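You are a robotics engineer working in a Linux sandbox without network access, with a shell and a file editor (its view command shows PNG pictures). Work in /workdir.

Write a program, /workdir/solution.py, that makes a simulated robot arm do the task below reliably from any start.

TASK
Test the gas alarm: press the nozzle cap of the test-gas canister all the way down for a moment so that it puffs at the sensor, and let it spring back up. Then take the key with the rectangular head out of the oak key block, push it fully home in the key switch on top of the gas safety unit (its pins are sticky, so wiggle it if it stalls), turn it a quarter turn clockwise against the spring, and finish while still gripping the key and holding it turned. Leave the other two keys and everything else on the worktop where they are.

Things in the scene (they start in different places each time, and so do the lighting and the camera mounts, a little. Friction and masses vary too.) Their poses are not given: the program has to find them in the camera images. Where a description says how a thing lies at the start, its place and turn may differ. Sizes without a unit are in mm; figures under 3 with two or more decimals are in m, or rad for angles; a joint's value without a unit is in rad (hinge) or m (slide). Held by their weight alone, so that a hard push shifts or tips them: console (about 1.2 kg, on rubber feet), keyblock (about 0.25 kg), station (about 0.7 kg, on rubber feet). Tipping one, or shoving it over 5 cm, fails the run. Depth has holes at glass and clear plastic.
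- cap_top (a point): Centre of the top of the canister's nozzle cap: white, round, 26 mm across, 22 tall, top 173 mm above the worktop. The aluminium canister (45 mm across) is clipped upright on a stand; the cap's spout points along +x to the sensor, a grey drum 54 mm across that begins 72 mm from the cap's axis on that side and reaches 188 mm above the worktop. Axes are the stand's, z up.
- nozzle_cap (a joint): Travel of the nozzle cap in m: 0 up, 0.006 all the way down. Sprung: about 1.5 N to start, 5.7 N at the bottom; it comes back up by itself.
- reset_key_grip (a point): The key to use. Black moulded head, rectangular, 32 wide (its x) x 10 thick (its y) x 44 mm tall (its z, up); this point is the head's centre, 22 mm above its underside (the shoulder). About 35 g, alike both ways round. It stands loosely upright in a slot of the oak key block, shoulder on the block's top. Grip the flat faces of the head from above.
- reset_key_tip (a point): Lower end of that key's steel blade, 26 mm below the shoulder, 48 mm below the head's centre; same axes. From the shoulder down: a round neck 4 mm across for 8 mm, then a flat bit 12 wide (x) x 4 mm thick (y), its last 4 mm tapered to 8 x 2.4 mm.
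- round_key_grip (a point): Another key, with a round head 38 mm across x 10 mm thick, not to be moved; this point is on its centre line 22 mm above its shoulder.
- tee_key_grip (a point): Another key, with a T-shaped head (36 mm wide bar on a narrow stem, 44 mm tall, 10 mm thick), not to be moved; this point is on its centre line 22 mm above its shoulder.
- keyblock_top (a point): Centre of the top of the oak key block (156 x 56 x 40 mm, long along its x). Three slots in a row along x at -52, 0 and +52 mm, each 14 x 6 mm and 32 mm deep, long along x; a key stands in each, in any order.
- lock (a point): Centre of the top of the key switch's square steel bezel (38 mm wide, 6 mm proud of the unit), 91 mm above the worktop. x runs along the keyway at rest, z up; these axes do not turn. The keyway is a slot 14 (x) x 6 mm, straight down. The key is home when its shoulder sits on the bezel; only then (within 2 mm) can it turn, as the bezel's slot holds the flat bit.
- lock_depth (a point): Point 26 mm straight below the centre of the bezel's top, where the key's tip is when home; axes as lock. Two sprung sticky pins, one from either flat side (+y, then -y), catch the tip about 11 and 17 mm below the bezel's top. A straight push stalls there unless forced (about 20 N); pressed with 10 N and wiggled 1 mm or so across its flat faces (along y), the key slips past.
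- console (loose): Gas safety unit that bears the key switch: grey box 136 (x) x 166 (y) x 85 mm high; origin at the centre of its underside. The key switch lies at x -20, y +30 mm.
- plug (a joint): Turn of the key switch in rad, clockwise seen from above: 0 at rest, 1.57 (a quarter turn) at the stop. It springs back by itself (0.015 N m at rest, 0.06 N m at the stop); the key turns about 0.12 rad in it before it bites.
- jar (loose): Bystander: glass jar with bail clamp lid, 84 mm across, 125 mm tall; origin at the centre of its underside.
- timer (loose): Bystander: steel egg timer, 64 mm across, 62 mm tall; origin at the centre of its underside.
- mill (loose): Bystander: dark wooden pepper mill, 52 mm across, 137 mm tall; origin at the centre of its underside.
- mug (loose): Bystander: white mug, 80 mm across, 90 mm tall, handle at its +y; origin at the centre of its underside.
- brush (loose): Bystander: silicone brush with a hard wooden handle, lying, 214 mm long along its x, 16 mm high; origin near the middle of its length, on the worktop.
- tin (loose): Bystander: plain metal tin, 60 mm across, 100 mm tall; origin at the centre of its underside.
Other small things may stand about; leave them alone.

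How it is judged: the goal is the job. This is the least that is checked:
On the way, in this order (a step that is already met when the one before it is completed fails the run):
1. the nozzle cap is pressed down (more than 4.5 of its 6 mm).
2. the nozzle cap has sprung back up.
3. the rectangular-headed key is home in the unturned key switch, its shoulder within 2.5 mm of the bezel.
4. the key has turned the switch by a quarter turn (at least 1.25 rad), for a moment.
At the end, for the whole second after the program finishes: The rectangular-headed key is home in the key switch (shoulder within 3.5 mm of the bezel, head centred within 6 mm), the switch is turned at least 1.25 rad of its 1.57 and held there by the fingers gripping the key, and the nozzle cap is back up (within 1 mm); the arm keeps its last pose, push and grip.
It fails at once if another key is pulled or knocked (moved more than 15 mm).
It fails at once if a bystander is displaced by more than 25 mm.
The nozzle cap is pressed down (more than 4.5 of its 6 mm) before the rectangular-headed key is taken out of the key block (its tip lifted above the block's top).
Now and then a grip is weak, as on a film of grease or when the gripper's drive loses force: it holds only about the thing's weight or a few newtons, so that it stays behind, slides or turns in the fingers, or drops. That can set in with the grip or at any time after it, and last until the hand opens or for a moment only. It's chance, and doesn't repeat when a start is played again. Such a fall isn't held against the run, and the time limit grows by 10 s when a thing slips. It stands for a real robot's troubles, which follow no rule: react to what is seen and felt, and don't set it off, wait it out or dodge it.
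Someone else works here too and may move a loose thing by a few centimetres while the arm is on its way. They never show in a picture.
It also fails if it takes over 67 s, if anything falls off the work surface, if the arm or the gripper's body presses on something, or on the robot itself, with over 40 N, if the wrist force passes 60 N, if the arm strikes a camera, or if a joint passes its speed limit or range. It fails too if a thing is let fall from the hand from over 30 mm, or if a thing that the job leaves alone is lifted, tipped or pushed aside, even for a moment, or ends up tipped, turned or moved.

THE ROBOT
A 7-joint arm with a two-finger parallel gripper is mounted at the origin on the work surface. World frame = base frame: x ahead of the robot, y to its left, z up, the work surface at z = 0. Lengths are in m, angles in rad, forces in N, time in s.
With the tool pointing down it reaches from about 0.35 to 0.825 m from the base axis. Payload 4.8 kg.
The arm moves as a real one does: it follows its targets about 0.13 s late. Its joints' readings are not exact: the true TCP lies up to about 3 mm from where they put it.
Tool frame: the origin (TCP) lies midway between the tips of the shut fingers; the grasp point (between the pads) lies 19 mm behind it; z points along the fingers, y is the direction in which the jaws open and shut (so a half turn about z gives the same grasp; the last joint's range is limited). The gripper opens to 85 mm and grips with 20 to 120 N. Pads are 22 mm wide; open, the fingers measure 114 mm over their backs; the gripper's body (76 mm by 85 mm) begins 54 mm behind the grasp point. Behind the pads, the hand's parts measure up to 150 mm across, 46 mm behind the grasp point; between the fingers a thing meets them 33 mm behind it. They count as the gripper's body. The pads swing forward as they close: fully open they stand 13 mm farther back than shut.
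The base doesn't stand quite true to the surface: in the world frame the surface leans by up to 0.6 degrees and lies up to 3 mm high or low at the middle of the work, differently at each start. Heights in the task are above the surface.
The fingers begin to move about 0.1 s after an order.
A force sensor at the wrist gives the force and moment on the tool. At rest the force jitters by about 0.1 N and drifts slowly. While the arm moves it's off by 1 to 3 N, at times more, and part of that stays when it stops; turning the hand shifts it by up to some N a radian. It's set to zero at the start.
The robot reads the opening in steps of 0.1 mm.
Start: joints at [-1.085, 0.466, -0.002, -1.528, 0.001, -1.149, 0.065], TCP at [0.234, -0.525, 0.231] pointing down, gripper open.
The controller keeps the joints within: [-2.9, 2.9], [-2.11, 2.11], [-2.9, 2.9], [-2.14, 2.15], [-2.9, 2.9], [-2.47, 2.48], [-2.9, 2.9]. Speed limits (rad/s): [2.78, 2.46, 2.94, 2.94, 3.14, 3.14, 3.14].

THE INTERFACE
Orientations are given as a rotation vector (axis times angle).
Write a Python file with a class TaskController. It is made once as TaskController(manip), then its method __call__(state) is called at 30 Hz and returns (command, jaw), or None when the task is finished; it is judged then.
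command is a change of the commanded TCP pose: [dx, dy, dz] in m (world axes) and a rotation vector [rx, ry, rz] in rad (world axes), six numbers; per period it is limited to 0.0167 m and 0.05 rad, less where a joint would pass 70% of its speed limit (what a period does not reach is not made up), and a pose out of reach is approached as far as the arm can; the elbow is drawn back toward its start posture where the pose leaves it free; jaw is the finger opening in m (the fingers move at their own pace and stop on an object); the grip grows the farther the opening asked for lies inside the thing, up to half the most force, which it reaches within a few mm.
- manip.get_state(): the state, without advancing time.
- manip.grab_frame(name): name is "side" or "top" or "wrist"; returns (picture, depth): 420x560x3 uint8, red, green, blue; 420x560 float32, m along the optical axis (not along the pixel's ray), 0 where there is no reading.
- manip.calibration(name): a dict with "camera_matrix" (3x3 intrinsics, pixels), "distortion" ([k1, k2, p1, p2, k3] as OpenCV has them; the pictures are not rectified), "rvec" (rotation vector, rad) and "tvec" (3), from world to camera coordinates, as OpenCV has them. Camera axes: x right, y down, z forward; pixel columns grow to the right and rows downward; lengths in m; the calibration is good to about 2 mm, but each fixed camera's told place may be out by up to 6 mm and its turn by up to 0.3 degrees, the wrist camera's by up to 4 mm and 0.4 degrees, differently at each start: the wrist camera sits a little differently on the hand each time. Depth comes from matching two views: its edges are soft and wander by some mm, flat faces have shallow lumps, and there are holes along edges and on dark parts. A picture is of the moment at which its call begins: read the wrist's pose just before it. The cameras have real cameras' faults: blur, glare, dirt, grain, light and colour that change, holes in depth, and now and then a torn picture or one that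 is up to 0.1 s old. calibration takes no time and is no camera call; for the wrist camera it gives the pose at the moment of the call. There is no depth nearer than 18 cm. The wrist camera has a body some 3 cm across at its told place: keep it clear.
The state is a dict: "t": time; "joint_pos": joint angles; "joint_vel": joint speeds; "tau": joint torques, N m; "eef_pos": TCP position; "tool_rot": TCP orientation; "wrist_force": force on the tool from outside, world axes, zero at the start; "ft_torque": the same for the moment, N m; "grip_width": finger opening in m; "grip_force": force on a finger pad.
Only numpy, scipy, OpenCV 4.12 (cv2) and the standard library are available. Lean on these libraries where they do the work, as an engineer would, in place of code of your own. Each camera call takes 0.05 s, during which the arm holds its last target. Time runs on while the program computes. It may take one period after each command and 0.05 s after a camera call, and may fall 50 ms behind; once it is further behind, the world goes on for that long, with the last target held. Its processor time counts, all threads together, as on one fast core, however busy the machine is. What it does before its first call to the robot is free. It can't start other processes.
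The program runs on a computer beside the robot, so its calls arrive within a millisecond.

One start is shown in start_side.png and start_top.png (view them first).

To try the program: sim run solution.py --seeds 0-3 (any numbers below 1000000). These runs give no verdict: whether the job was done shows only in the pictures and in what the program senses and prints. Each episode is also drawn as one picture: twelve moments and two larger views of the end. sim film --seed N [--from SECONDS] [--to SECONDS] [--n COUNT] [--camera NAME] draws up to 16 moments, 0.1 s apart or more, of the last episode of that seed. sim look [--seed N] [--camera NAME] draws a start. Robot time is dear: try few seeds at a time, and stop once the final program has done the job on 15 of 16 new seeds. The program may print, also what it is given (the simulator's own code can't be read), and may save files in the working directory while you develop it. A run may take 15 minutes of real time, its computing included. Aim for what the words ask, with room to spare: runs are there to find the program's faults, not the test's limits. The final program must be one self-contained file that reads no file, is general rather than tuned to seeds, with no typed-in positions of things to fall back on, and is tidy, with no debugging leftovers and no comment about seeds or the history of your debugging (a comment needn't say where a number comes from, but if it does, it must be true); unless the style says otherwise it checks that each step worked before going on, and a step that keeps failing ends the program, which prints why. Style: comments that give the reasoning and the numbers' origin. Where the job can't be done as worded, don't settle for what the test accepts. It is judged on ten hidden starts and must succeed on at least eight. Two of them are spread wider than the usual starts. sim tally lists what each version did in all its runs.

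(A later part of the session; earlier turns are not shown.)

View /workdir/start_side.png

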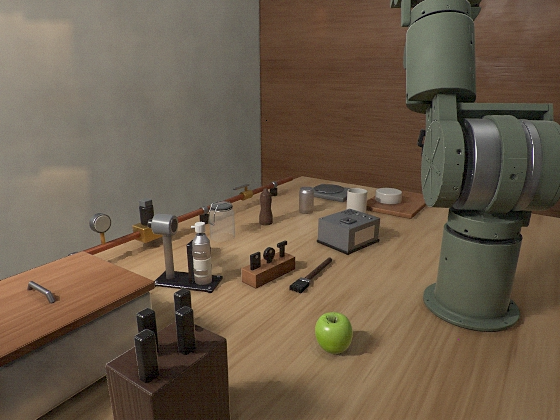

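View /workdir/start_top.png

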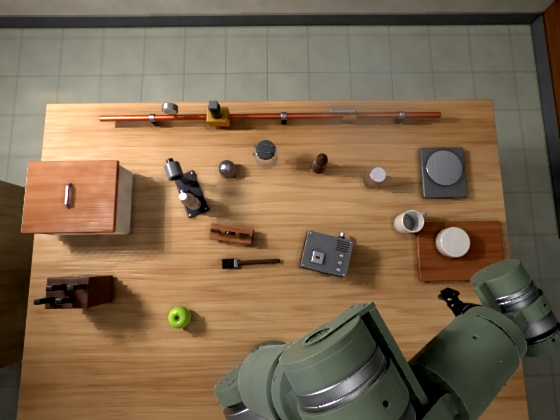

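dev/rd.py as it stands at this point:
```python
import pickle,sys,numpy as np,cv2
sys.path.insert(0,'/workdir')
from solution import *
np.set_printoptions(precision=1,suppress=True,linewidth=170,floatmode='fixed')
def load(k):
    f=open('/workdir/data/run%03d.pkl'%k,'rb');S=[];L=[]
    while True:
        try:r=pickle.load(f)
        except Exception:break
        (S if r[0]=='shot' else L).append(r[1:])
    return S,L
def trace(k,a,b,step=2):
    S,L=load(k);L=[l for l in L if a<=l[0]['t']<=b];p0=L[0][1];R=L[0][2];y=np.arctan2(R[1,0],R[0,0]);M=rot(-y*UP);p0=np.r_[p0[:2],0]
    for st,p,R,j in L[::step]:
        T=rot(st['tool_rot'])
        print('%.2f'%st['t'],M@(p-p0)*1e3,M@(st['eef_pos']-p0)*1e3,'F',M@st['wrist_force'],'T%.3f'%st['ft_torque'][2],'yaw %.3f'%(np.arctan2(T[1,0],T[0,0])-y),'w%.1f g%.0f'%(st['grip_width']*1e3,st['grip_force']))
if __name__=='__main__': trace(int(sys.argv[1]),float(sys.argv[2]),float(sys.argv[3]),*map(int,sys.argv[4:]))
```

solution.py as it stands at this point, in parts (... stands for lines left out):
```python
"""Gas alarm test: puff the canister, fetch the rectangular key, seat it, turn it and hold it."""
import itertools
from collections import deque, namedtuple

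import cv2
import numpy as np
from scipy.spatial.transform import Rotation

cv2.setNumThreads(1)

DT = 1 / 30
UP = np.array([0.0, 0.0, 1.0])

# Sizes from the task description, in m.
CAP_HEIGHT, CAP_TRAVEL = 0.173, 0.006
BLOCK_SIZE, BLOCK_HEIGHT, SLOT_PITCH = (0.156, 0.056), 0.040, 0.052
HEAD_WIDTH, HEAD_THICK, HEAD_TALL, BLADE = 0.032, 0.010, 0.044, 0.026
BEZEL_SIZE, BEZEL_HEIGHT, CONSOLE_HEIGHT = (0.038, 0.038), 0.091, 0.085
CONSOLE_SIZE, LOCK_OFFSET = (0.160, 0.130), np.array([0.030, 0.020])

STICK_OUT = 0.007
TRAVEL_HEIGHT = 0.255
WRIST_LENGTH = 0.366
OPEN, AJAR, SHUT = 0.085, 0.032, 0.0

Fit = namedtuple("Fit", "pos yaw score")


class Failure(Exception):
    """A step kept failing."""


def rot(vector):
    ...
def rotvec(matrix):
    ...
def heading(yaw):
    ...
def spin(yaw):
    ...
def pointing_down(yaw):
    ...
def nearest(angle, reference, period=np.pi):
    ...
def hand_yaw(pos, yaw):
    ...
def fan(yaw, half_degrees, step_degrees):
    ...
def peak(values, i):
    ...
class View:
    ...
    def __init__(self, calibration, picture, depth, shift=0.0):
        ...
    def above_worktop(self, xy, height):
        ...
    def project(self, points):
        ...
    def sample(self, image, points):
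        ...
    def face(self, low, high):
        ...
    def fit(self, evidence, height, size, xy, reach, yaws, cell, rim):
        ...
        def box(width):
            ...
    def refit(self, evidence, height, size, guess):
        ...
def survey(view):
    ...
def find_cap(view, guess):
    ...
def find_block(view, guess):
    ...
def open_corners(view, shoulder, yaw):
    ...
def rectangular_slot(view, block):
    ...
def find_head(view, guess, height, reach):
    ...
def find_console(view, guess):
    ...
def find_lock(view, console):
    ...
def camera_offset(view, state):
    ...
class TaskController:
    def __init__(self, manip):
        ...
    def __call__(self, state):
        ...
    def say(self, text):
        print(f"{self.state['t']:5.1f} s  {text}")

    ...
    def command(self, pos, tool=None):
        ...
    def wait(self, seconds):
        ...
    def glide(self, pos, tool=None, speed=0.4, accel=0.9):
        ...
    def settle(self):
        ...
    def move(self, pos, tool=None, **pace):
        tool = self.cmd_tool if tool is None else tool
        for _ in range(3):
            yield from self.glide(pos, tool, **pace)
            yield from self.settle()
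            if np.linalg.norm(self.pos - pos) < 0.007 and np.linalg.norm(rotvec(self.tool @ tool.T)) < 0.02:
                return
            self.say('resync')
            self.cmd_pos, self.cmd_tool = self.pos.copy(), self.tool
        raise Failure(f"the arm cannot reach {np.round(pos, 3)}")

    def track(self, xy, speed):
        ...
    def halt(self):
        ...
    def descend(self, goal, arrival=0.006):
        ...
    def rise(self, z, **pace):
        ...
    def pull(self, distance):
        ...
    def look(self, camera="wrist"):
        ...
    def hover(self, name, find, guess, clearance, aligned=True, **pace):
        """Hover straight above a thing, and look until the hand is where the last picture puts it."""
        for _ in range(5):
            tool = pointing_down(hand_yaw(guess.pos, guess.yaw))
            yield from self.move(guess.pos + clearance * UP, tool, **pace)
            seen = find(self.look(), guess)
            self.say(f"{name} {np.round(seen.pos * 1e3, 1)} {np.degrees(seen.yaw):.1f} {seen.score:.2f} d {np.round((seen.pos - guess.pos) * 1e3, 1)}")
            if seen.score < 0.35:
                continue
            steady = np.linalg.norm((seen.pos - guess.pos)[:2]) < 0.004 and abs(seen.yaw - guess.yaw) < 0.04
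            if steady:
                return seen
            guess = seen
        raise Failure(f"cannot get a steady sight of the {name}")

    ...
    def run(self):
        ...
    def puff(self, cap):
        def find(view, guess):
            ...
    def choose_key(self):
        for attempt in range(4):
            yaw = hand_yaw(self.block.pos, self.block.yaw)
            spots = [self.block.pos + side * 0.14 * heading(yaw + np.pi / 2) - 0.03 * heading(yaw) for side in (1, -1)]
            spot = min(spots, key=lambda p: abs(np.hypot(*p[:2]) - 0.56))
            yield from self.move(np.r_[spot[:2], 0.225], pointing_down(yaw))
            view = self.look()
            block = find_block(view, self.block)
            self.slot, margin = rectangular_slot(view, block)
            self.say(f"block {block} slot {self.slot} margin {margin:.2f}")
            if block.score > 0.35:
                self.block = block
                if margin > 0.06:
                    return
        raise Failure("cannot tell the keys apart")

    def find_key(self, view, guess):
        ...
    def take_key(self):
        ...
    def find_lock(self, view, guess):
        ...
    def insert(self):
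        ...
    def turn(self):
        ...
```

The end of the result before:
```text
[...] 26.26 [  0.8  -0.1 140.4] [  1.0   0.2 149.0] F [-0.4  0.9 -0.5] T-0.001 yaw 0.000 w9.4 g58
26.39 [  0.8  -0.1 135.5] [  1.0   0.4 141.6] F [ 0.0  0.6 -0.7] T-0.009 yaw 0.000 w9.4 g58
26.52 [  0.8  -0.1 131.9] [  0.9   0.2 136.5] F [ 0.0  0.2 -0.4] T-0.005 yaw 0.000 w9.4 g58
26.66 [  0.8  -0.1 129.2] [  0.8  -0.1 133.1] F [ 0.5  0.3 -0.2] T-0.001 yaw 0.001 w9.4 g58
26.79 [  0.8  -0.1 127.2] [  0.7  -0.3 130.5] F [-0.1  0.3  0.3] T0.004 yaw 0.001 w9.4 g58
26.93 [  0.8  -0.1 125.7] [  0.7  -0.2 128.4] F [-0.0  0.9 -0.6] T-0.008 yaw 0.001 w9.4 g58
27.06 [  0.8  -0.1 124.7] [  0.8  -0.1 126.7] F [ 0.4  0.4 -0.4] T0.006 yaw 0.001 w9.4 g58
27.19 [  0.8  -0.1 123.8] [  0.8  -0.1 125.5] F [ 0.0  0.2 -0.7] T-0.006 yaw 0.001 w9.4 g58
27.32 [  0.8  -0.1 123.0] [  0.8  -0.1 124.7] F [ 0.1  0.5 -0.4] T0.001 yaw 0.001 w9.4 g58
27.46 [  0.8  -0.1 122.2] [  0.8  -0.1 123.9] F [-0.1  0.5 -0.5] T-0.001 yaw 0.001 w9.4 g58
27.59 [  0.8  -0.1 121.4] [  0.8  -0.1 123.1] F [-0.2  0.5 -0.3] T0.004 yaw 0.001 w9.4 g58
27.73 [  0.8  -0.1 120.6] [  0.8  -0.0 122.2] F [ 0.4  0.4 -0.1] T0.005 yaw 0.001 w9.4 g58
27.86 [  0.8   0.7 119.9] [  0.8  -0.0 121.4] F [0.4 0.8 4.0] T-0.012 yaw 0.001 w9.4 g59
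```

```bash
cd /workdir; cat > dev/t11.py <<'E'
import sys,time;sys.path.insert(0,'dev')
from rd import *
rows=[]
for k in map(int,sys.argv[1:]):
  S,L=load(k);r=[]
  d=camera_offset(View(*S[0][1:4]),S[0][4])
  for s in S:
    if .008<s[4]['grip_width']<.011:
        T=rot(s[4]['tool_rot']);v=View(*s[1:4],T@d);im=cv2.resize((255*(s[2][190:400,220:330,::-1]/255.)**.7).astype(np.uint8),None,fx=2,fy=2,interpolation=cv2.INTER_CUBIC)
        for x,z in ((16,7),(16,-37),(-16,-37)):
            for y in (-9,9):
                u=v.project((s[4]['eef_pos']+T@np.array([x,y,z])*1e-3)[None])[0];cv2.circle(im,(int((u[0]-219.5)*2),int((u[1]-189.5)*2)),1,(0,0,255),-1)
        r.append(im)
  r=r[:8]+[r[0]*0]*(8-len(r));rows.append(np.hstack(r))
cv2.imwrite('pics/a.png',np.vstack(rows))
E
python3 dev/t11.py 2 3 4 5
```

View /workdir/pics/a.png

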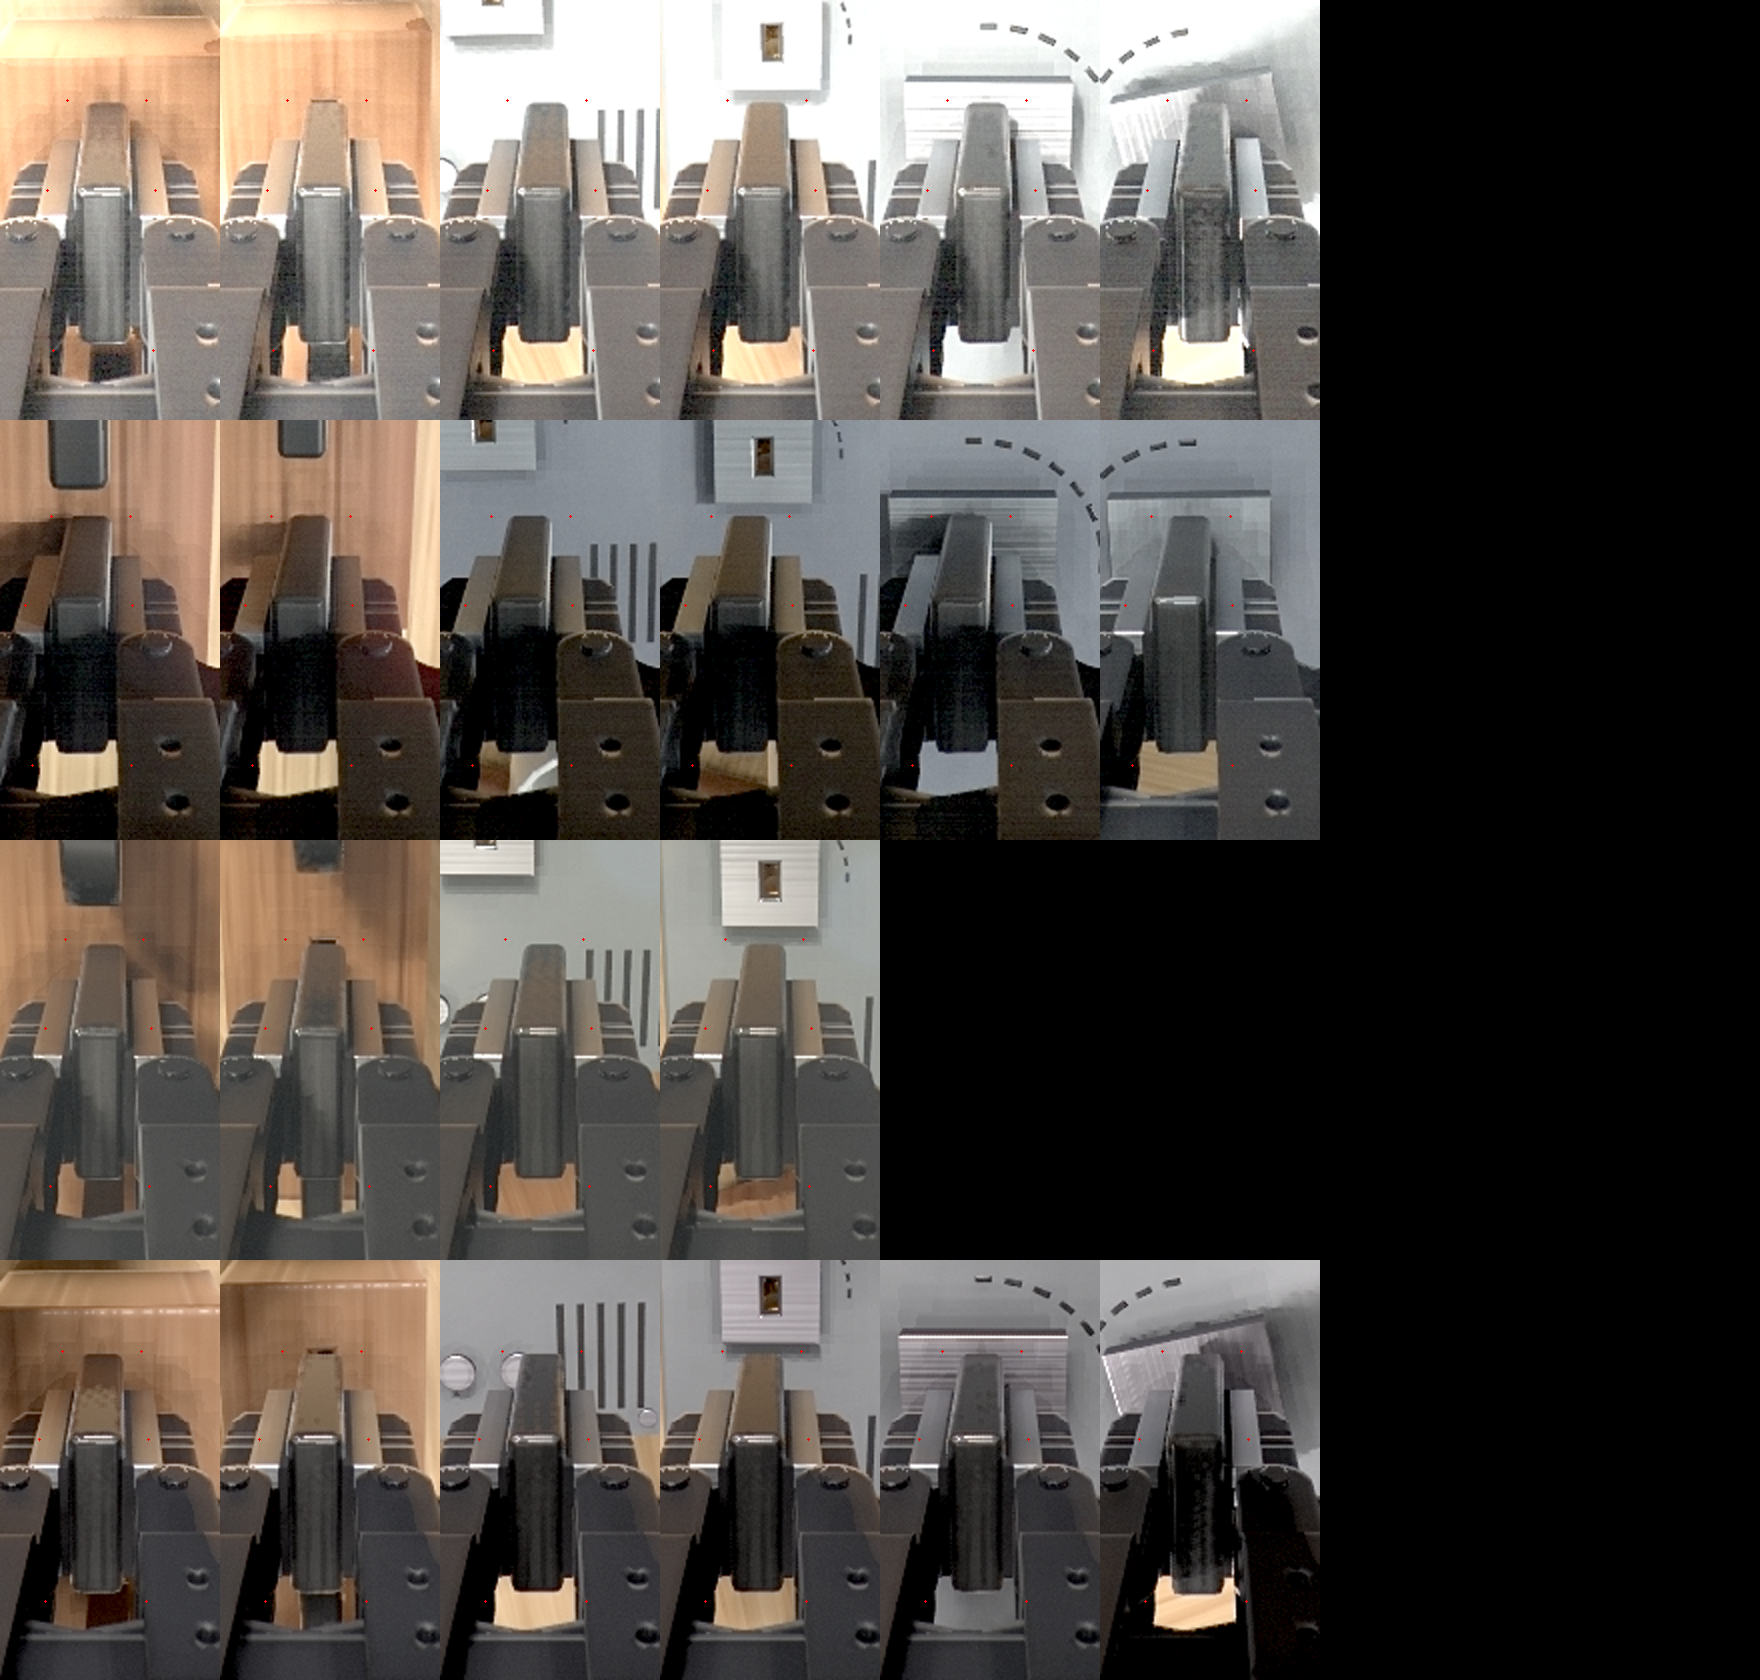

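```bash
cd /workdir; cp solution.py dev/v1_solution.py; cat > solution.py <<'E'
"""Gas alarm test: puff the canister, fetch the rectangular key, seat it, turn it and hold it.

The top camera gives rough places. Each thing is then measured with the wrist camera from
straight above and approached in one steady descent, because the arm's joints have much static
friction: it tracks to some tenths of a mm while they keep sliding one way, but strays by a few
mm whenever one reverses. It is also stiff (an 8 mm/s touch gave over 20 N), so every contact is
made slowly and ended by force.

Lengths are in m, angles in rad, forces in N. The job is one generator that yields a command per
control period.
"""
from collections import deque, namedtuple
from itertools import permutations

import cv2
import numpy as np
from scipy.spatial.transform import Rotation

cv2.setNumThreads(1)

DT = 1 / 30
X, Y, UP = np.eye(3)

# Sizes from the task description.
CAP_HEIGHT, CAP_TRAVEL, SENSOR_HEIGHT = 0.173, 0.006, 0.188
BLOCK_SIZE, BLOCK_HEIGHT, SLOT_PITCH = (0.156, 0.056), 0.040, 0.052
HEAD_WIDTH, HEAD_THICK, HEAD_TALL, BLADE = 0.032, 0.010, 0.044, 0.026
BEZEL_SIZE, BEZEL_HEIGHT, LID_HEIGHT = (0.038, 0.038), 0.091, 0.085
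# Measured in wrist pictures: the console's lid is 6 mm smaller than its base, and the keyway runs
# along its long side. The lock's offset is the described one, in those axes (long side first).
LID_SIZE, LOCK_OFFSET = (0.160, 0.130), np.array([0.030, 0.020])
# From a fit of the arm's kinematics to its readings.
SHOULDER_HEIGHT, WRIST_LENGTH = 0.347, 0.366
CAMERA_REACH = 0.068  # The wrist camera's told distance from the tool axis, along tool x.

STICK_OUT = 0.010  # Key's shoulder beyond the fingertips: they clear the bezel if the hand sags.
OPEN, AJAR, SHUT = 0.085, 0.032, 0.0
LOOSE, FIRM = HEAD_THICK + 0.0002, HEAD_THICK - 0.0008  # Measured: no squeeze; about 24 N.
GOOD_FIT = 0.3  # True faces score 0.5 to 0.8 (see View.fit), wrong places about 0 or less.

Fit = namedtuple("Fit", "pos yaw score")
# How the key sits in the hand: its shoulder in tool axes, and its turn about the tool's y.
Grip = namedtuple("Grip", "shoulder pitch")


class Failure(Exception):
    """A step kept failing, or the job cannot go on."""


# ---------------------------------------------------------------------------------- geometry

def rot(vector):
    return Rotation.from_rotvec(vector).as_matrix()


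def rotvec(matrix):
    return Rotation.from_matrix(matrix).as_rotvec()


def heading(yaw):
    return np.array([np.cos(yaw), np.sin(yaw), 0.0])


def spin(yaw):
    return rot(yaw * UP)[:2, :2]


def bearing(pos):
    return np.arctan2(pos[1], pos[0])


def pointing_down(yaw):
    return rot(yaw * UP) @ np.diag([1.0, -1.0, -1.0])


def nearest(angle, reference, period):
    return reference + (angle - reference + period / 2) % period - period / 2


def hand_yaw(thing, last_joint=-1.0):
    """Yaw that lines the hand up with a thing that is alike both ways round.

    The last joint is about bearing - yaw. Choosing it within a quarter turn of -1.0 leaves room
    in its +-2.9 range for the 1.8 rad that turning the key adds.
    """
    return nearest(thing.yaw, bearing(thing.pos) - last_joint, np.pi)


def fan(yaw, half_degrees, step_degrees):
    return yaw + np.radians(np.arange(-half_degrees, half_degrees + 1e-6, step_degrees))


def peak(values, i):
    """Fractional index of the maximum at i, from a parabola through its neighbours."""
    if 0 < i < len(values) - 1:
        a, b, c = values[i - 1:i + 2]
        return i + 0.5 * (a - c) / min(a - 2 * b + c, -1e-9)
    return i


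# -------------------------------------------------------------------------------- perception

class View:
    """One picture with its camera's pose, and each pixel's height above the worktop."""

    rays = {}

    def __init__(self, calibration, picture, depth, shift=0.0):
        self.K, self.distortion = calibration["camera_matrix"], calibration["distortion"]
        self.R = rot(calibration["rvec"]).T
        self.origin = shift - self.R @ calibration["tvec"]
        self.picture, self.depth = picture, depth
        lens = self.K.tobytes()
        if lens not in self.rays:
            pixels = np.moveaxis(np.indices(depth.shape, np.float32)[::-1], 0, -1)
            flat = cv2.undistortPoints(pixels.reshape(-1, 1, 2), self.K, self.distortion)
            self.rays[lens] = np.dstack([flat.reshape(pixels.shape), np.ones_like(depth)])
        self.cloud = cv2.transform(self.rays[lens], self.R) * depth[..., None] + np.float32(self.origin)
        # The worktop leans and the camera is a little off, so heights are taken from a plane
        # fitted in this same picture.
        points = self.cloud[::5, ::5][depth[::5, ::5] > 0]
        terms = np.c_[points[:, :2], np.ones(len(points))]
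        self.plane = np.zeros(3)
        for tolerance in (0.020, 0.010, 0.005):
            near = abs(points[:, 2] - terms @ self.plane) < tolerance
            self.plane = np.linalg.lstsq(terms[near], points[near, 2], rcond=None)[0]
        height = self.cloud @ np.float32([*-self.plane[:2], 1]) - np.float32(self.plane[2])
        self.height = np.where(depth > 0, height, np.nan)

    def grey(self):
        return np.float32(cv2.cvtColor(self.picture, cv2.COLOR_RGB2GRAY))

    def above_worktop(self, xy, height):
        z = xy @ self.plane[:2] + self.plane[2] + height
        return np.concatenate([xy, z[..., None]], -1)

    def project(self, points):
        """Pixels of world points (cv2.projectPoints is too slow here: it also makes Jacobians)."""
        x, y, z = np.moveaxis(np.float32((points - self.origin) @ self.R), -1, 0)
        x, y = x / z, y / z
        k1, k2, p1, p2, k3 = map(float, self.distortion)
        r2 = np.minimum(x * x + y * y, 1.5)  # The polynomial folds back far outside the picture.
        radial = 1 + r2 * (k1 + r2 * (k2 + r2 * k3))
        u = x * radial + 2 * p1 * x * y + p2 * (r2 + 2 * x * x)
        v = y * radial + 2 * p2 * x * y + p1 * (r2 + 2 * y * y)
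        return np.float32(np.stack([u, v], -1) * np.diag(self.K)[:2] + self.K[:2, 2])

    def sample(self, image, points, interpolation=cv2.INTER_LINEAR):
        return cv2.remap(image, self.project(points), None, interpolation)

    def seen_past(self, points):
        """How far beyond each point of a 2-D array of points the camera saw; NaN if it has no reading."""
        depth = self.sample(self.depth, points, cv2.INTER_NEAREST)
        return np.where(depth > 0, depth - (points - self.origin) @ self.R[:, 2], np.nan)

    def face(self, low, high):
        """Evidence for a level face between two heights, as fit takes it.

        Inside the face a pixel counts +1 if it is at that height and -1 if it is lower. Holes and
        things in front count nothing. Around the face, whatever is not lower counts against it.
        """
        on = np.float32((self.height > low) & (self.height < high))
        return np.dstack([on - (self.height < low), np.float32(self.height > low)])

    def fit(self, evidence, height, size, guess, reach, yaws, cell, rim):
        """Best level rectangle near a guess: mean of channel 0 inside, less mean of channel 1 on a rim."""
        n = int((reach * 1.42 + np.hypot(*size) / 2 + rim) / cell) + 1
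        grid = np.moveaxis(np.mgrid[-n:n + 1, -n:n + 1][::-1], 0, -1) * cell
        plan = self.sample(evidence, self.above_worktop(guess[:2] + grid, height))

        def box(width):
            half = int(width / 2 / cell) + 1
            return np.float32(np.clip(width / 2 / cell + 0.5 - abs(np.arange(-half, half + 1)), 0, 1))

        inner, outer = [box(w) for w in size], [box(w + 2 * rim) for w in size]
        area = inner[0].sum() * inner[1].sum()
        rim_area = outer[0].sum() * outer[1].sum() - area
        m = int(reach / cell)
        scores, places = [], []
        for yaw in yaws:
            turned = cv2.warpAffine(plan, cv2.getRotationMatrix2D((n, n), np.degrees(yaw), 1), plan.shape[:2])
            inside = cv2.sepFilter2D(turned, -1, *inner)
            around = cv2.sepFilter2D(turned[..., 1], -1, *outer) - inside[..., 1]
            score = (inside[..., 0] / area - around / rim_area)[n - m:n + m + 1, n - m:n + m + 1]
            row, col = np.unravel_index(score.argmax(), score.shape)
            offset = (np.array([peak(score[row], col), peak(score[:, col], row)]) - m) * cell
            scores.append(score[row, col])
            places.append(guess[:2] + spin(yaw) @ offset)
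        best = int(np.argmax(scores))
        yaw = np.interp(peak(scores, best), range(len(yaws)), yaws)
        return Fit(self.above_worktop(places[best], height), yaw, float(scores[best]))

    def refit(self, evidence, height, size, guess):
        """Coarse then fine fit, wide enough for a thing that someone has moved by a few cm."""
        rough = self.fit(evidence, height, size, guess.pos, 0.07, fan(guess.yaw, 28, 4), 0.003, 0.009)
        return self.fit(evidence, height, size, rough.pos, 0.005, fan(rough.yaw, 3, 1), 0.001, 0.004)


def survey(view):
    """Rough poses of the cap, the key block and the console, sought over all the arm can reach."""
    middle, yaws = 0.55 * X, fan(0, 90, 7.5)
    console = view.fit(view.face(LID_HEIGHT - 0.015, BEZEL_HEIGHT + 0.011), LID_HEIGHT, LID_SIZE,
                       middle, 0.52, yaws, 0.006, 0.018)
    # From this far the keys blur into the block, so the band of heights takes them in.
    block = view.fit(view.face(BLOCK_HEIGHT - 0.014, BLOCK_HEIGHT + HEAD_TALL + 0.011), BLOCK_HEIGHT,
                     BLOCK_SIZE, middle, 0.52, yaws, 0.006, 0.018)
    # The cap is the smaller of two tall blobs 0.1 m apart; the other is the sensor drum.
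    count, labels, stats, _ = cv2.connectedComponentsWithStats(np.uint8((view.height > 0.15) & (view.height < 0.205)))
    tops = []
    for i in range(1, count):
        if 10 < stats[i, cv2.CC_STAT_AREA] < 800:
            heights, points = view.height[labels == i], view.cloud[labels == i]
            top = np.percentile(heights, 85)
            tops.append((points[heights > top - 0.012, :2].mean(0), top, len(heights)))
    cap = Fit(middle, 0.0, 0.0)
    for (xy, top, area), (drum_xy, drum_top, drum_area) in permutations(tops, 2):
        misfit = abs(np.linalg.norm(drum_xy - xy) - 0.1) + abs(top - CAP_HEIGHT) + abs(drum_top - SENSOR_HEIGHT)
        if area < drum_area and 0.3 < np.linalg.norm(xy) < 0.9 and 1 - misfit / 0.1 > cap.score:
            cap = Fit(view.above_worktop(xy, CAP_HEIGHT), block.yaw, 1 - misfit / 0.1)
    return cap, block, console


def find_cap(view, guess):
    """The cap's top. The band of heights is too narrow for a cap that is still down."""
    evidence = view.face(CAP_HEIGHT - 0.0035, CAP_HEIGHT + 0.0035)
    evidence[..., 0] += 0.7 * ((view.picture.min(2) > 235) & (view.depth == 0))  # Glare leaves holes in it.
    square = (0.024, 0.024)  # About the area of the 26 mm disc.
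    return view.fit(evidence, CAP_HEIGHT, square, guess.pos, 0.07, [0.0], 0.001, 0.010)._replace(yaw=guess.yaw)


def find_block(view, guess):
    evidence = view.face(BLOCK_HEIGHT - 0.003, BLOCK_HEIGHT + 0.003)
    evidence[..., 1] = evidence[..., 0] > 0  # The keys overhang its outline: they are no evidence.
    return view.refit(evidence, BLOCK_HEIGHT, BLOCK_SIZE, guess)


def slot_of(block, slot):
    return block._replace(pos=block.pos + slot * SLOT_PITCH * heading(block.yaw))


def open_corners(view, slot):
    """Share of a rectangular head's corners, if one stood in this slot, that the camera sees through.

    The corners are what lies outside the round head. Seen from the side this is about 0 for the
    rectangular key, 0.2 to 0.4 for the round one and 0.6 for the T.
    """
    x, y, z = np.mgrid[-14:15, -3:4:2, 3:44].reshape(3, -1)
    corners = np.c_[x, y, z][(abs(x) > 8) & (np.hypot(x, z - 25) > 20)] * 1e-3
    past = view.seen_past(slot.pos + corners[None] @ rot(slot.yaw * UP).T)
    return (past > 0.003).sum() / max(np.isfinite(past).sum(), 1)


def find_head(view, slot):
    """The shoulder of the key that stands in a slot, from the top of its head (it has 1 mm of play)."""
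    top = BLOCK_HEIGHT + HEAD_TALL
    head = view.fit(view.face(top - 0.003, top + 0.003), top, (HEAD_WIDTH, HEAD_THICK), slot.pos,
                    0.003, fan(slot.yaw, 9, 3), 0.0005, 0.003)
    return Fit(head.pos - HEAD_TALL * UP, slot.yaw, head.score)


def find_console(view, guess):
    return view.refit(view.face(LID_HEIGHT - 0.004, BEZEL_HEIGHT + 0.004), LID_HEIGHT, LID_SIZE, guess)


def find_lock(view, console):
    """The keyway's mouth: the median of what the lid's outline, the bezel and the dark slot say."""
    raised = view.face(BEZEL_HEIGHT - 0.003, BEZEL_HEIGHT + 0.003)
    ends = [console.pos[:2] + sign * spin(console.yaw) @ LOCK_OFFSET for sign in (1, -1)]
    bezels = [view.fit(raised, BEZEL_HEIGHT, BEZEL_SIZE, xy, 0.005, [console.yaw], 0.0005, 0.003) for xy in ends]
    end = int(bezels[1].score > bezels[0].score)
    dark = -np.log(view.grey() + 20)
    keyway = view.fit(np.dstack([dark, dark]), BEZEL_HEIGHT, (0.015, 0.007), ends[end], 0.004,
                      [console.yaw], 0.00025, 0.003)
    centre = np.median([ends[end], bezels[end].pos[:2], keyway.pos[:2]], 0)
    # Glare can leave the steel without depth, so it need only stand out from bare lid, which scores -1.
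    found = bezels[end].score > bezels[1 - end].score + 0.3
    return Fit(view.above_worktop(centre, BEZEL_HEIGHT), console.yaw, console.score * found)


def has_moved(before, after, pos):
    """Whether either view sees through a patch of what the other saw standing near pos."""
    for one, other in ((before, after), (after, before)):
        cloud, height = one.cloud[::2, ::2], one.height[::2, ::2]
        standing = (height > 0.02) & (np.linalg.norm(cloud[..., :2] - pos[:2], axis=-1) < 0.12)
        with np.errstate(divide="ignore", invalid="ignore"):
            gone = np.uint8(standing & (other.seen_past(cloud) > 0.015))
        if cv2.erode(gone, np.ones((3, 3))).sum() > 10:  # Eroding removes the wandering edges.
            return True
    return False


def camera_offset(view, state):
    """How far the wrist camera sits from its told place, in tool axes.

    It is the shift that lays the inner outlines of the fully open pads (22 mm wide, tips 13 mm
    behind the TCP) on their dark edges in the picture.
    """
    outline = 1e-3 * np.vstack([np.linspace([6, 0, -13], [-7, 0, -13], 14),
                                np.linspace([-11, 0, -18], [-11, 0, -34], 14)])
    pads = np.vstack([outline + side * state["grip_width"] / 2 * Y for side in (-1, 1)])
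    polarity = np.repeat([1, -1], len(outline))
    slope = cv2.Sobel(np.sqrt(cv2.GaussianBlur(view.grey(), (0, 0), 0.8) + 10), -1, 1, 0)
    offset = np.zeros(3)
    for step, n in ((0.0008, 6), (0.0002, 4)):
        trials = offset + step * np.mgrid[-n:n + 1, -n:n + 1, -n:n + 1].reshape(3, -1).T
        points = state["eef_pos"] + (pads - trials[:, None]) @ rot(state["tool_rot"]).T
        offset = trials[np.argmax(view.sample(slope, points) @ polarity)]
    return offset


def find_grip(view, state, expected, pivot):
    """How the key sits between the shut fingers, which are too near the camera for depth.

    The camera sees the head's near lower edge and far upper edge against the background. Two edges
    fix two unknowns: the slide along the key and its turn about a pivot on its axis (tool axes).
    """
    slide, pitch = (a.ravel() for a in np.meshgrid(np.arange(-0.014, 0.0201, 0.0005), fan(expected.pitch, 16, 0.5)))
    axes = rot(pitch[:, None] * Y)
    shoulders = pivot + axes[:, :, 2] * (expected.shoulder[2] - pivot[2] + slide)[:, None]
    # Probes in the key's axes (mm; x to the camera, z to the tip). The head's rounded edges lie
    # at x = 15.4 and -14.0 as the camera sees them, measured in pictures of a firmly held key.
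    probes = 1e-3 * np.array([[14.4, 0, 0], [16.4, 0, 0],  # Within and beyond the near edge.
                              [14, -3.5, 0], [14, -6.5, 0], [14, 3.5, 0], [14, 6.5, 0],  # Its two sides.
                              [-13.0, 0, -44], [-15.0, 0, -44]])  # Within and beyond the far edge.
    points = state["eef_pos"] + (shoulders[:, None] + probes @ axes.transpose(0, 2, 1)) @ rot(state["tool_rot"]).T
    tones = view.sample(np.log(cv2.GaussianBlur(np.float32(view.picture), (0, 0), 1.3) + 25), points)
    contrast = np.sqrt(np.maximum(tones[:, 1::2] - tones[:, ::2], 0).max(2))
    score = contrast @ [1, 0.5, 0.5, 1.5] - 5 * abs(slide) - 0.6 * abs(pitch - expected.pitch)
    best = score.argmax()
    return Grip(shoulders[best], pitch[best])


# --------------------------------------------------------------------------------- controller

class TaskController:
    def __init__(self, manip):
        self.manip = manip
        self.jaw = OPEN
        self.offsets = []
        self.forces, self.torques = deque(maxlen=8), deque(maxlen=5)
        self.steps = self.run()

    def __call__(self, state):
        self.state = state
        self.pos, self.tool = state["eef_pos"], rot(state["tool_rot"])
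        self.forces.append(state["wrist_force"])
        self.torques.append(state["ft_torque"][2])
        try:
            return next(self.steps), self.jaw
        except StopIteration:
            return None
        except Failure as failure:
            self.say(f"giving up: {failure}")
            return None

    def say(self, text):
        print(f"{self.state['t']:5.1f} s  {text}")

    # ---- Motion. cmd_pos and cmd_tool are the sum of the commands given so far.

    def command(self, pos, tool=None):
        tool = self.cmd_tool if tool is None else tool
        change = np.r_[pos - self.cmd_pos, rotvec(tool @ self.cmd_tool.T)]
        self.cmd_pos, self.cmd_tool = np.array(pos), tool
        return change

    def wait(self, seconds):
        for _ in range(round(seconds / DT)):
            yield np.zeros(6)

    def halt(self):
        """Take back the lead that the command has over the arm, which would go on raising the force."""
        return self.command(np.r_[self.cmd_pos[:2], self.pos[2]])

    def glide(self, pos, tool=None, accel=0.9):
        """Cosine ramp on an arc about the base, turning the way that spares the last joint's limit."""
        def split(pos, tool):
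            yaw = nearest(np.arctan2(tool[0, 1], -tool[1, 1]), bearing(pos), 2 * np.pi)
            return np.r_[np.hypot(*pos[:2]), bearing(pos), pos[2], yaw, rotvec(pointing_down(yaw).T @ tool)]

        start = split(self.cmd_pos, self.cmd_tool)
        change = split(pos, self.cmd_tool if tool is None else tool) - start
        length, angle = np.linalg.norm(change[:3] * [1, start[0], 1]), np.linalg.norm(change[3:])
        # At most 0.4 m/s and 1.2 rad/s: 80% of what a period allows, so no command is cut short.
        seconds = np.pi * max(length / 0.8, angle / 2.4, np.sqrt(length / accel / 2), np.sqrt(angle / 6), 0.08)
        for phase in np.linspace(0, np.pi, int(seconds / DT) + 2)[1:]:
            now = start + change * (1 - np.cos(phase)) / 2
            yield self.command(now[0] * heading(now[1]) + now[2] * UP, pointing_down(now[3]) @ rot(now[4:]))

    def move(self, pos, tool=None, accel=0.9):
        """Glide, and wait until the arm is so still that a picture 0.1 s old does no harm."""
        tool = self.cmd_tool if tool is None else tool
        for _ in range(3):
            yield from self.glide(pos, tool, accel)
            trail = deque(maxlen=5)
            for tick in range(36):
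                trail.append(self.pos)
                if tick > 7 and np.ptp(trail, axis=0).max() < 0.0005:
                    break
                yield np.zeros(6)
            if np.linalg.norm(self.pos - pos) < 0.007 and np.linalg.norm(rotvec(self.tool @ tool.T)) < 0.02:
                return
            self.cmd_pos, self.cmd_tool = self.pos.copy(), self.tool  # A joint limit ate some of the commands.
        raise Failure(f"the arm cannot reach {np.round(pos, 3)}")

    def track(self, xy, speed):
        """One period of going down the vertical through xy, slowly trimming away any offset."""
        self.cmd_pos[:2] -= 1.5 * DT * np.clip(xy - self.pos[:2], -0.001, 0.001)
        lateral = self.cmd_pos[:2] + np.clip(xy - self.cmd_pos[:2], -0.0006, 0.0006)
        return self.command(np.r_[lateral, self.cmd_pos[2] - speed * DT])

    def descend(self, goal, speed=0.0):
        """Go down to the goal, arriving at 6 mm/s. False if the hand met something first."""
        rest = np.mean(self.forces, 0)[2]
        while self.pos[2] > goal[2]:
            if self.forces[-1][2] - rest > 7:  # Well above the 3 N that moving can add.
                yield self.halt()
                return False
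            speed = min(speed + 0.25 * DT, 0.07, 0.006 + 2.2 * max(self.cmd_pos[2] - goal[2] - 0.001, 0))
            yield self.track(goal[:2], speed)
        return True

    def approach(self, goal, gap):
        """Descend to the goal, making sure at a gap above it that nobody has moved the thing."""
        before = self.view
        if not (yield from self.descend(goal + gap * UP)):
            return False
        if has_moved(before, self.look(), goal):
            self.say("it has been moved")
            return False
        return (yield from self.descend(goal, 0.006))

    def pull(self, distance):
        """Rise straight at 30 mm/s after a descent.

        The shoulder joint has the most friction and reverses last, which swung the hand 4 mm
        sideways. A brief extra 7 mrad on that joint frees it together with the others.
        """
        start, tool = self.cmd_pos.copy(), self.cmd_tool
        centre, axis = SHOULDER_HEIGHT * UP, heading(self.state["joint_pos"][0] + np.pi / 2)
        for t in np.arange(DT, distance / 0.03 + 0.15, DT):
            kick = rot(-0.007 * min(t / 0.1, 1) * np.exp(-max(t - 0.25, 0) / 0.35) * axis)
            pos = start + 0.03 * (t - 0.15 * (1 - np.exp(-t / 0.15))) * UP
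            yield self.command(centre + kick @ (pos - centre), kick @ tool)
        yield self.command(pos, tool)

    # ---- Seeing

    def look(self):
        state, calibration = self.manip.get_state(), self.manip.calibration("wrist")
        frame = self.manip.grab_frame("wrist")
        if state["grip_width"] > OPEN - 0.001 and len(self.offsets) < 3:  # A median, against a torn picture.
            self.offsets.append(camera_offset(View(calibration, *frame), state))
        self.view = View(calibration, *frame, rot(state["tool_rot"]) @ np.median(self.offsets, 0))
        self.view_state = state
        return self.view

    def hover(self, name, find, guess, clearance, last_joint=-1.0, accel=0.9):
        """Hover straight above a thing until a picture confirms that the hand is over it."""
        for _ in range(6):
            goal, tool = guess.pos + clearance * UP, pointing_down(hand_yaw(guess, last_joint))
            if self.cmd_pos[2] > goal[2] + 0.02:  # Across first, then down, to pass over tall things.
                yield from self.glide(np.r_[goal[:2], self.cmd_pos[2]], tool, accel)
            yield from self.move(goal, tool, accel)
            seen = find(self.look(), guess)
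            if seen.score > GOOD_FIT:
                if np.linalg.norm((seen.pos - guess.pos)[:2]) < 0.005 and abs(seen.yaw - guess.yaw) < 0.04:
                    return seen
                guess = seen
        raise Failure(f"cannot get a steady sight of the {name}")

    def see_key(self, view, _):
        block = find_block(view, self.block)
        if block.score < GOOD_FIT:
            return block
        self.block = block
        return find_head(view, slot_of(block, self.slot))

    def see_lock(self, view, _):
        console = find_console(view, self.console)
        if console.score < GOOD_FIT:
            return console
        self.console = console
        return find_lock(view, console)

    def holding(self):
        return abs(self.state["grip_width"] - HEAD_THICK) < 0.0015

    # ---- The job

    def run(self):
        self.cmd_pos, self.cmd_tool = self.pos.copy(), self.tool
        self.look()
        for _ in range(4):
            found = survey(View(self.manip.calibration("top"), *self.manip.grab_frame("top")))
            if min(thing.score for thing in found) > 0.55:
                break
        if min(thing.score for thing in found) < GOOD_FIT:
            raise Failure("the top camera does not show the canister, the key block and the console")
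        cap, self.block, self.console = found
        yield from self.puff(cap)
        yield from self.choose_key()
        yield from self.take_key()
        yield from self.enter_lock()
        for _ in range(5):
            if (yield from self.push_home()) and (yield from self.turn()):
                self.say("holding the key home and turned")
                return
            yield from self.regrip()
        raise Failure("the key will not go home and turn")

    def puff(self, cap):
        """Press the cap to its stop with the shut fingertips, and see that it comes back up."""
        clearance = 0.082  # Keeps the cap beyond the 18 cm within which there is no depth.
        for _ in range(3):
            cap = yield from self.hover("nozzle cap", find_cap, cap, clearance)
            self.tall_points = self.view.cloud[self.view.height > 0.16][:, :2]
            self.jaw = SHUT
            travel = 0.0
            if (yield from self.approach(cap.pos + 0.006 * UP, 0.003)):
                rest, touch = np.mean(self.forces, 0)[2], self.pos[2]
                while self.pos[2] > cap.pos[2] - CAP_TRAVEL - 0.005:
                    push = self.forces[-1][2] - rest
                    if push < 1.0:  # The spring starts at 1.5 N ...
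                        touch = self.pos[2]
                    if push > 8.5:  # ... and ends at 5.7 N, so this is the stop.
                        travel = touch - self.pos[2]
                        break
                    yield self.track(cap.pos[:2], 0.006 if push < 4 else 0.0035)
                yield self.halt()
                yield from self.wait(0.3)
            yield from self.pull(0.012)
            yield from self.move(cap.pos + clearance * UP)
            self.jaw = OPEN
            if travel > 0.005 and any(find_cap(self.look(), cap).score > GOOD_FIT for _ in range(3)):
                self.say(f"cap pressed {travel * 1e3:.1f} mm and back up")
                return
            self.say("the press did not work")
        raise Failure("the nozzle cap will not go down and come back up")

    def choose_key(self):
        """Look at the keys' flat faces from beside the block and pick the one with square corners."""
        for attempt in range(5):
            yaw = hand_yaw(self.block)
            # 0.14 m aside gives a view 25 degrees off the vertical; take the side that is easier to reach.
            spots = [self.block.pos + side * 0.14 * heading(yaw + np.pi / 2) - 0.03 * heading(yaw) for side in (1, -1)]
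            spot = min(spots, key=lambda p: abs(np.hypot(*p[:2]) - 0.56))
            yield from self.move(np.r_[spot[:2], SENSOR_HEIGHT + 0.037], pointing_down(yaw))
            block = find_block(self.look(), self.block)
            if block.score > GOOD_FIT:
                self.block = block
                gaps = [open_corners(self.view, slot_of(block, slot)) for slot in (-1, 0, 1)]
                least, second, _ = sorted(gaps)
                if second - least > 0.12 - 0.02 * attempt:
                    self.slot = gaps.index(least) - 1
                    self.say(f"open corners {np.round(gaps, 2)}: the key is in slot {self.slot}")
                    return
        raise Failure("cannot tell the keys apart")

    def camera_side(self, key):
        """The last joint's angle for gripping the key with the wrist camera clear of the sensor drum."""
        yaw = hand_yaw(key)
        room = np.linalg.norm(self.tall_points - (key.pos + CAMERA_REACH * heading(yaw))[:2], axis=1)
        other = nearest(bearing(key.pos) - yaw + np.pi, 0, 2 * np.pi)
        crowded = (room < 0.032).sum() > 10  # The camera's 15 mm, and as much again to spare.
        return other if crowded and abs(other) < 2.7 else -1.0

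    def close(self):
        self.jaw = SHUT
        yield from self.wait(0.6)
        return self.holding() and self.state["grip_force"] > 25  # A sound grip reads about 58 N.

    def take_key(self):
        """Grip the key's head from above and draw it out of the block."""
        clearance = 0.115
        for _ in range(4):
            self.jaw = AJAR
            slot = slot_of(self.block, self.slot)
            side = self.camera_side(slot)
            key = yield from self.hover("key in the block", self.see_key, slot, clearance, side)
            yield self.command(self.cmd_pos, pointing_down(hand_yaw(key, side)))
            # The last check is made just before the fingertips pass the tops of the keys.
            if (yield from self.approach(key.pos + (STICK_OUT + 0.001) * UP, HEAD_TALL - 0.003)):
                if (yield from self.close()):
                    self.grip = Grip((key.pos - self.pos) @ self.tool * [1, 0, 1], 0.0)
                    yield from self.pull(BLADE + 0.008)
                    yield from self.glide(np.r_[self.cmd_pos[:2], key.pos[2] + clearance], accel=0.5)
                    yield from self.wait(0.1)
                    if self.holding():
                        self.say("key taken")
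                        return
                    self.say("the key stayed behind")
                    continue
                self.say("no sound grip on the key")
                self.jaw = AJAR
                yield from self.wait(0.4)
            yield from self.pull(0.015)
        raise Failure("cannot take the key out of the block")

    def hand_pose(self, depth, turn=0.0):
        """Pose of the hand that has the key upright in the keyway, its tip so deep, turned clockwise."""
        tool = pointing_down(hand_yaw(self.lock) - turn) @ rot(-self.grip.pitch * Y)
        return self.lock.pos + (BLADE - depth) * UP - tool @ self.grip.shoulder, tool

    def depth(self, grip=None):
        """How far the key's tip is below the top of the bezel."""
        shoulder = self.pos + self.tool @ (grip or self.grip).shoulder
        return self.lock.pos[2] + BLADE - shoulder[2]

    def see_grip(self, pivot):
        """The key's seat in the hand from three pictures, so that one bad one does no harm."""
        seen = [find_grip(self.look(), self.view_state, self.grip, pivot) for _ in range(3)]
        return Grip(np.median([g.shoulder for g in seen], 0), np.median([g.pitch for g in seen]))

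    def has_slipped(self, grip):
        """Whether a seat differs from the known one by more than the camera's error."""
        return abs(grip.shoulder[2] - self.grip.shoulder[2]) > 0.003 or abs(grip.pitch - self.grip.pitch) > 0.05

    def enter_lock(self):
        """Carry the key over and feed its tip into the keyway, short of the first pin."""
        self.lock = self.console._replace(pos=self.console.pos + (BEZEL_HEIGHT - LID_HEIGHT) * UP)
        yield from self.glide(np.r_[self.cmd_pos[:2], 0.21], accel=0.5)
        # After two misses, try to either side: the keyway and its taper catch about +-3 mm.
        for nudge in 1e-3 * np.array([[0, 0], [0, 0], [4, 0], [-4, 0], [0, 3], [0, -3]]):
            self.lock = yield from self.hover("key switch", self.see_lock, self.lock, 0.118, accel=0.5)
            if not self.holding():
                raise Failure("the key fell out of the hand")
            seen = self.see_grip(self.grip.shoulder - 0.027 * rot(self.grip.pitch * Y)[:, 2])  # The pads' middle.
            self.say(f"DBG grip {seen.shoulder * 1e3} {seen.pitch:.3f} known {self.grip.shoulder * 1e3}")
            if self.has_slipped(seen):
                self.say("the key has shifted in the fingers")
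                self.grip = seen
            self.lock.pos[:2] += spin(self.lock.yaw) @ nudge
            goal, tool = self.hand_pose(-0.003)
            yield from self.glide(np.r_[goal[:2], self.cmd_pos[2]], tool)
            if (yield from self.approach(goal, 0.004)):
                self.rest = np.mean(self.forces, 0)
                # A tip that missed stops on the bezel, or on the lid 6 mm lower.
                while self.depth() < 0.008 and self.forces[-1][2] - self.rest[2] < 7:
                    yield self.command(self.cmd_pos + self.give() - 0.005 * DT * UP)
                if self.depth() >= 0.008:
                    if self.depth(self.sliding_grip()) > 0.005:
                        return
                yield self.halt()
                self.say(f"missed the keyway at {self.depth() * 1e3:.1f} mm")
            yield from self.pull(0.018)
        raise Failure("cannot find the keyway")

    def give(self):
        """Sideways step that yields to forces over 3 N, so that the console is not shoved."""
        force = (self.forces[-1] - self.rest) * [1, 1, 0]
        return np.sign(force) * np.maximum(abs(force) - 3, 0) * 0.0003 * DT

    def keyway_pivot(self):
        return (self.lock.pos - 0.004 * UP - self.pos) @ self.tool * [1, 0, 1]

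    def sliding_grip(self):
        """The known seat of the key, unless the camera shows that it has slid along the fingers."""
        pivot = self.grip.shoulder - 0.027 * rot(self.grip.pitch * Y)[:, 2]
        seen = find_grip(self.look(), self.view_state, self.grip, pivot)
        self.say(f"DBG slide {(seen.shoulder - self.grip.shoulder) * 1e3} {seen.pitch:.3f}")
        if abs(seen.shoulder[2] - self.grip.shoulder[2]) > 0.003:
            seen = self.see_grip(pivot)
        return seen if abs(seen.shoulder[2] - self.grip.shoulder[2]) > 0.003 else self.grip

    def push_home(self):
        """Press with up to 10 N, wiggling at each stall, until the shoulder meets the bezel."""
        pos, upright = self.cmd_pos.copy(), self.cmd_tool
        yaw = hand_yaw(self.lock)
        cycle, wiggle, home = 15, 0, False  # One wiggle takes 15 periods.
        for tick in range(1, 300):
            push, depth = self.forces[-1][2] - self.rest[2], self.depth()
            past_pins = depth > BLADE - 0.004
            home = past_pins and push > 6
            if home or depth > BLADE + 0.004 or self.state["grip_force"] < 25:
                break
            if tick % 25 == 0 and self.sliding_grip() is not self.grip:
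                break
            if wiggle or push > 4 and not past_pins:
                wiggle = (wiggle + 1) % cycle
            # Swinging about the wrist leaves the big joints pressing steadily. Friction swallows
            # half of the 2 mm, so the tip moves about 1 mm across its flat faces.
            swing = 0.002 * np.sin(2 * np.pi * wiggle / cycle) / (WRIST_LENGTH + BLADE)
            pos += self.give() - np.clip(0.0007 * (10 - push), -0.01, 0.003 if past_pins else 0.006) * DT * UP
            yield self.command(pos + swing * WRIST_LENGTH * heading(yaw + np.pi / 2), rot(swing * heading(yaw)) @ upright)
        yield self.command(np.r_[pos[:2], self.pos[2]], upright)
        depth = self.depth(self.sliding_grip())
        home = home and depth > BLADE - 0.003 and self.depth() < depth + 0.003
        self.say(f"key {'home' if home else 'not home'}, {depth * 1e3:.1f} mm deep")
        return home

    def regrip(self):
        """Let go of the key where it stands in the keyway, grip it afresh and set it upright."""
        self.say("gripping the key again")
        seen = self.sliding_grip()
        depth = min(self.depth(seen), BLADE)
        self.jaw = AJAR
        yield from self.wait(0.3)
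        self.grip = Grip(STICK_OUT * UP, 0.0)
        goal, tool = self.hand_pose(depth)
        yield from self.pull(max(goal[2] + 0.010 - self.pos[2], 0.008))
        yield from self.glide(np.r_[goal[:2], self.cmd_pos[2]], tool)
        yield from self.descend(goal + 0.001 * UP)
        self.rest = np.mean(self.forces, 0)
        yield from self.close()
        if not self.holding():
            raise Failure("the key is no longer in the keyway")
        seen = self.see_grip(self.keyway_pivot())
        self.say(f"DBG regrip {seen.shoulder * 1e3} {seen.pitch:.3f} depth {depth * 1e3:.1f}")
        if self.has_slipped(seen):
            self.grip = seen
            yield from self.glide(*self.hand_pose(self.depth()), accel=0.03)

    def turn(self):
        """Turn the key to the switch's stop and hold it there; if that fails, turn back.

        Turning the hand swivels the whole arm, whose height then wanders by 2 or 3 mm. With a
        tight grip that pressed with up to 60 N or lifted the console, so the fingers work as a
        loose spanner, in which the key can slide, and squeeze again once the arm is at rest.
        """
        self.jaw = LOOSE
        yield from self.wait(0.4)
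        rest = np.mean(self.torques)
        start, upright = self.cmd_pos.copy(), self.cmd_tool
        axis, drift = self.pos + self.tool @ self.grip.shoulder, np.zeros(3)

        def turned(angle, keep_down=False):
            drift[:] += self.give()
            if keep_down and self.forces[-1][2] - self.rest[2] < 2:
                drift[2] = max(drift[2] - 0.003 * DT, -0.003)
            about = rot(-angle * UP)
            return self.command(axis + about @ (start - axis) + drift, about @ upright)

        # The stop is at 1.57 + 0.12 of play in the switch + about 0.08 in the loose fingers. The
        # spring gives 0.06 N m at most; twice that is the stop, and 0.3 earlier on is a jam.
        angle = rate = 0.0
        while angle < 1.83 and np.mean(self.torques) - rest < (0.12 if angle > 1.68 else 0.3):
            rate = min(rate + 0.8 * DT, 0.7, 0.15 + 2.5 * max(1.68 - angle, 0))
            angle += rate * DT
            yield turned(angle, angle > 1.6)
        if angle > 1.68:
            for _ in range(round(1.6 / DT)):
                yield turned(angle, True)
            self.jaw = FIRM
            yield from self.wait(0.5)
            torque = np.mean(self.torques) - rest
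            self.say(f"hand turned {angle:.2f} rad against {torque:.2f} N m, grip {self.state['grip_force']:.0f} N")
            if torque > 0.035 and self.holding() and self.state["grip_force"] > 10:
                return True
        self.say("the turn did not hold")
        self.jaw = LOOSE
        for phase in np.linspace(0, np.pi, int(1.6 * angle / DT) + 2):
            yield turned(angle * (1 + np.cos(phase)) / 2)
        yield from self.wait(0.3)
        return False
E
cat > dev/t12.py <<'E'
import sys,time;sys.path.insert(0,'dev')
from rd import *
for k in map(int,sys.argv[2:]):
  S,L=load(k);d=camera_offset(View(*S[0][1:4]),S[0][4]);print(k)
  for s in S:
    if .008<s[4]['grip_width']<.011:
        v=View(*s[1:4],rot(s[4]['tool_rot'])@d);t=time.time();z=float(sys.argv[1])
        g=find_grip(v,s[4],Grip(z*UP,0),(z-.027)*UP);print('  %.1f'%s[4]['t'],g.shoulder*1e3,'%.1f'%np.degrees(g.pitch),'%.3f'%(time.time()-t))
E
python3 dev/t12.py .007 1 2 3 4 5
```

```text
1
  18.5 [ 5.5  0.0 -0.8] 16.0 0.012
  19.9 [6.1 0.0 5.3] 13.5 0.008
  24.0 [0.5 0.0 8.5] 1.0 0.007
  25.5 [0.0 0.0 8.5] 0.0 0.007
  26.1 [1.0 0.0 9.0] 2.0 0.007
  34.3 [0.5 0.0 8.5] 1.0 0.007
2
  17.4 [ 3.9  0.0 -0.9] 11.5 0.008
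  18.6 [-1.5  0.0 -4.6] -5.5 0.007
  22.8 [0.0 0.0 7.0] 0.0 0.009
  23.7 [0.0 0.0 7.0] 0.0 0.007
  31.3 [0.0 0.0 6.5] 0.0 0.009
  38.4 [-2.3  0.0  5.9] -5.0 0.008
3
  19.4 [0.2 0.0 8.0] 0.5 0.007
  20.6 [0.5 0.0 8.5] 1.0 0.007
  24.3 [0.0 0.0 8.0] 0.0 0.008
  25.2 [0.0 0.0 8.5] 0.0 0.007
  32.9 [1.2 0.0 8.5] 2.5 0.007
  38.4 [0.2 0.0 8.0] 0.5 0.007
4
  19.3 [ 3.4  0.0 -0.8] 10.0 0.007
  20.5 [ 5.2  0.0 -0.7] 15.0 0.007
  24.2 [-0.7  0.0  6.5] -1.5 0.007
  25.1 [-0.7  0.0  6.5] -1.5 0.007
5
  18.1 [3.4 0.0 0.2] 9.5 0.007
  19.3 [1.3 0.0 9.0] 2.5 0.007
  23.1 [-0.5  0.0  7.5] -1.0 0.007
  24.2 [2.4 0.0 7.9] 5.0 0.007
  31.8 [0.0 0.0 7.5] 0.0 0.006
  41.9 [-0.5  0.0  6.5] -1.0 0.007
```

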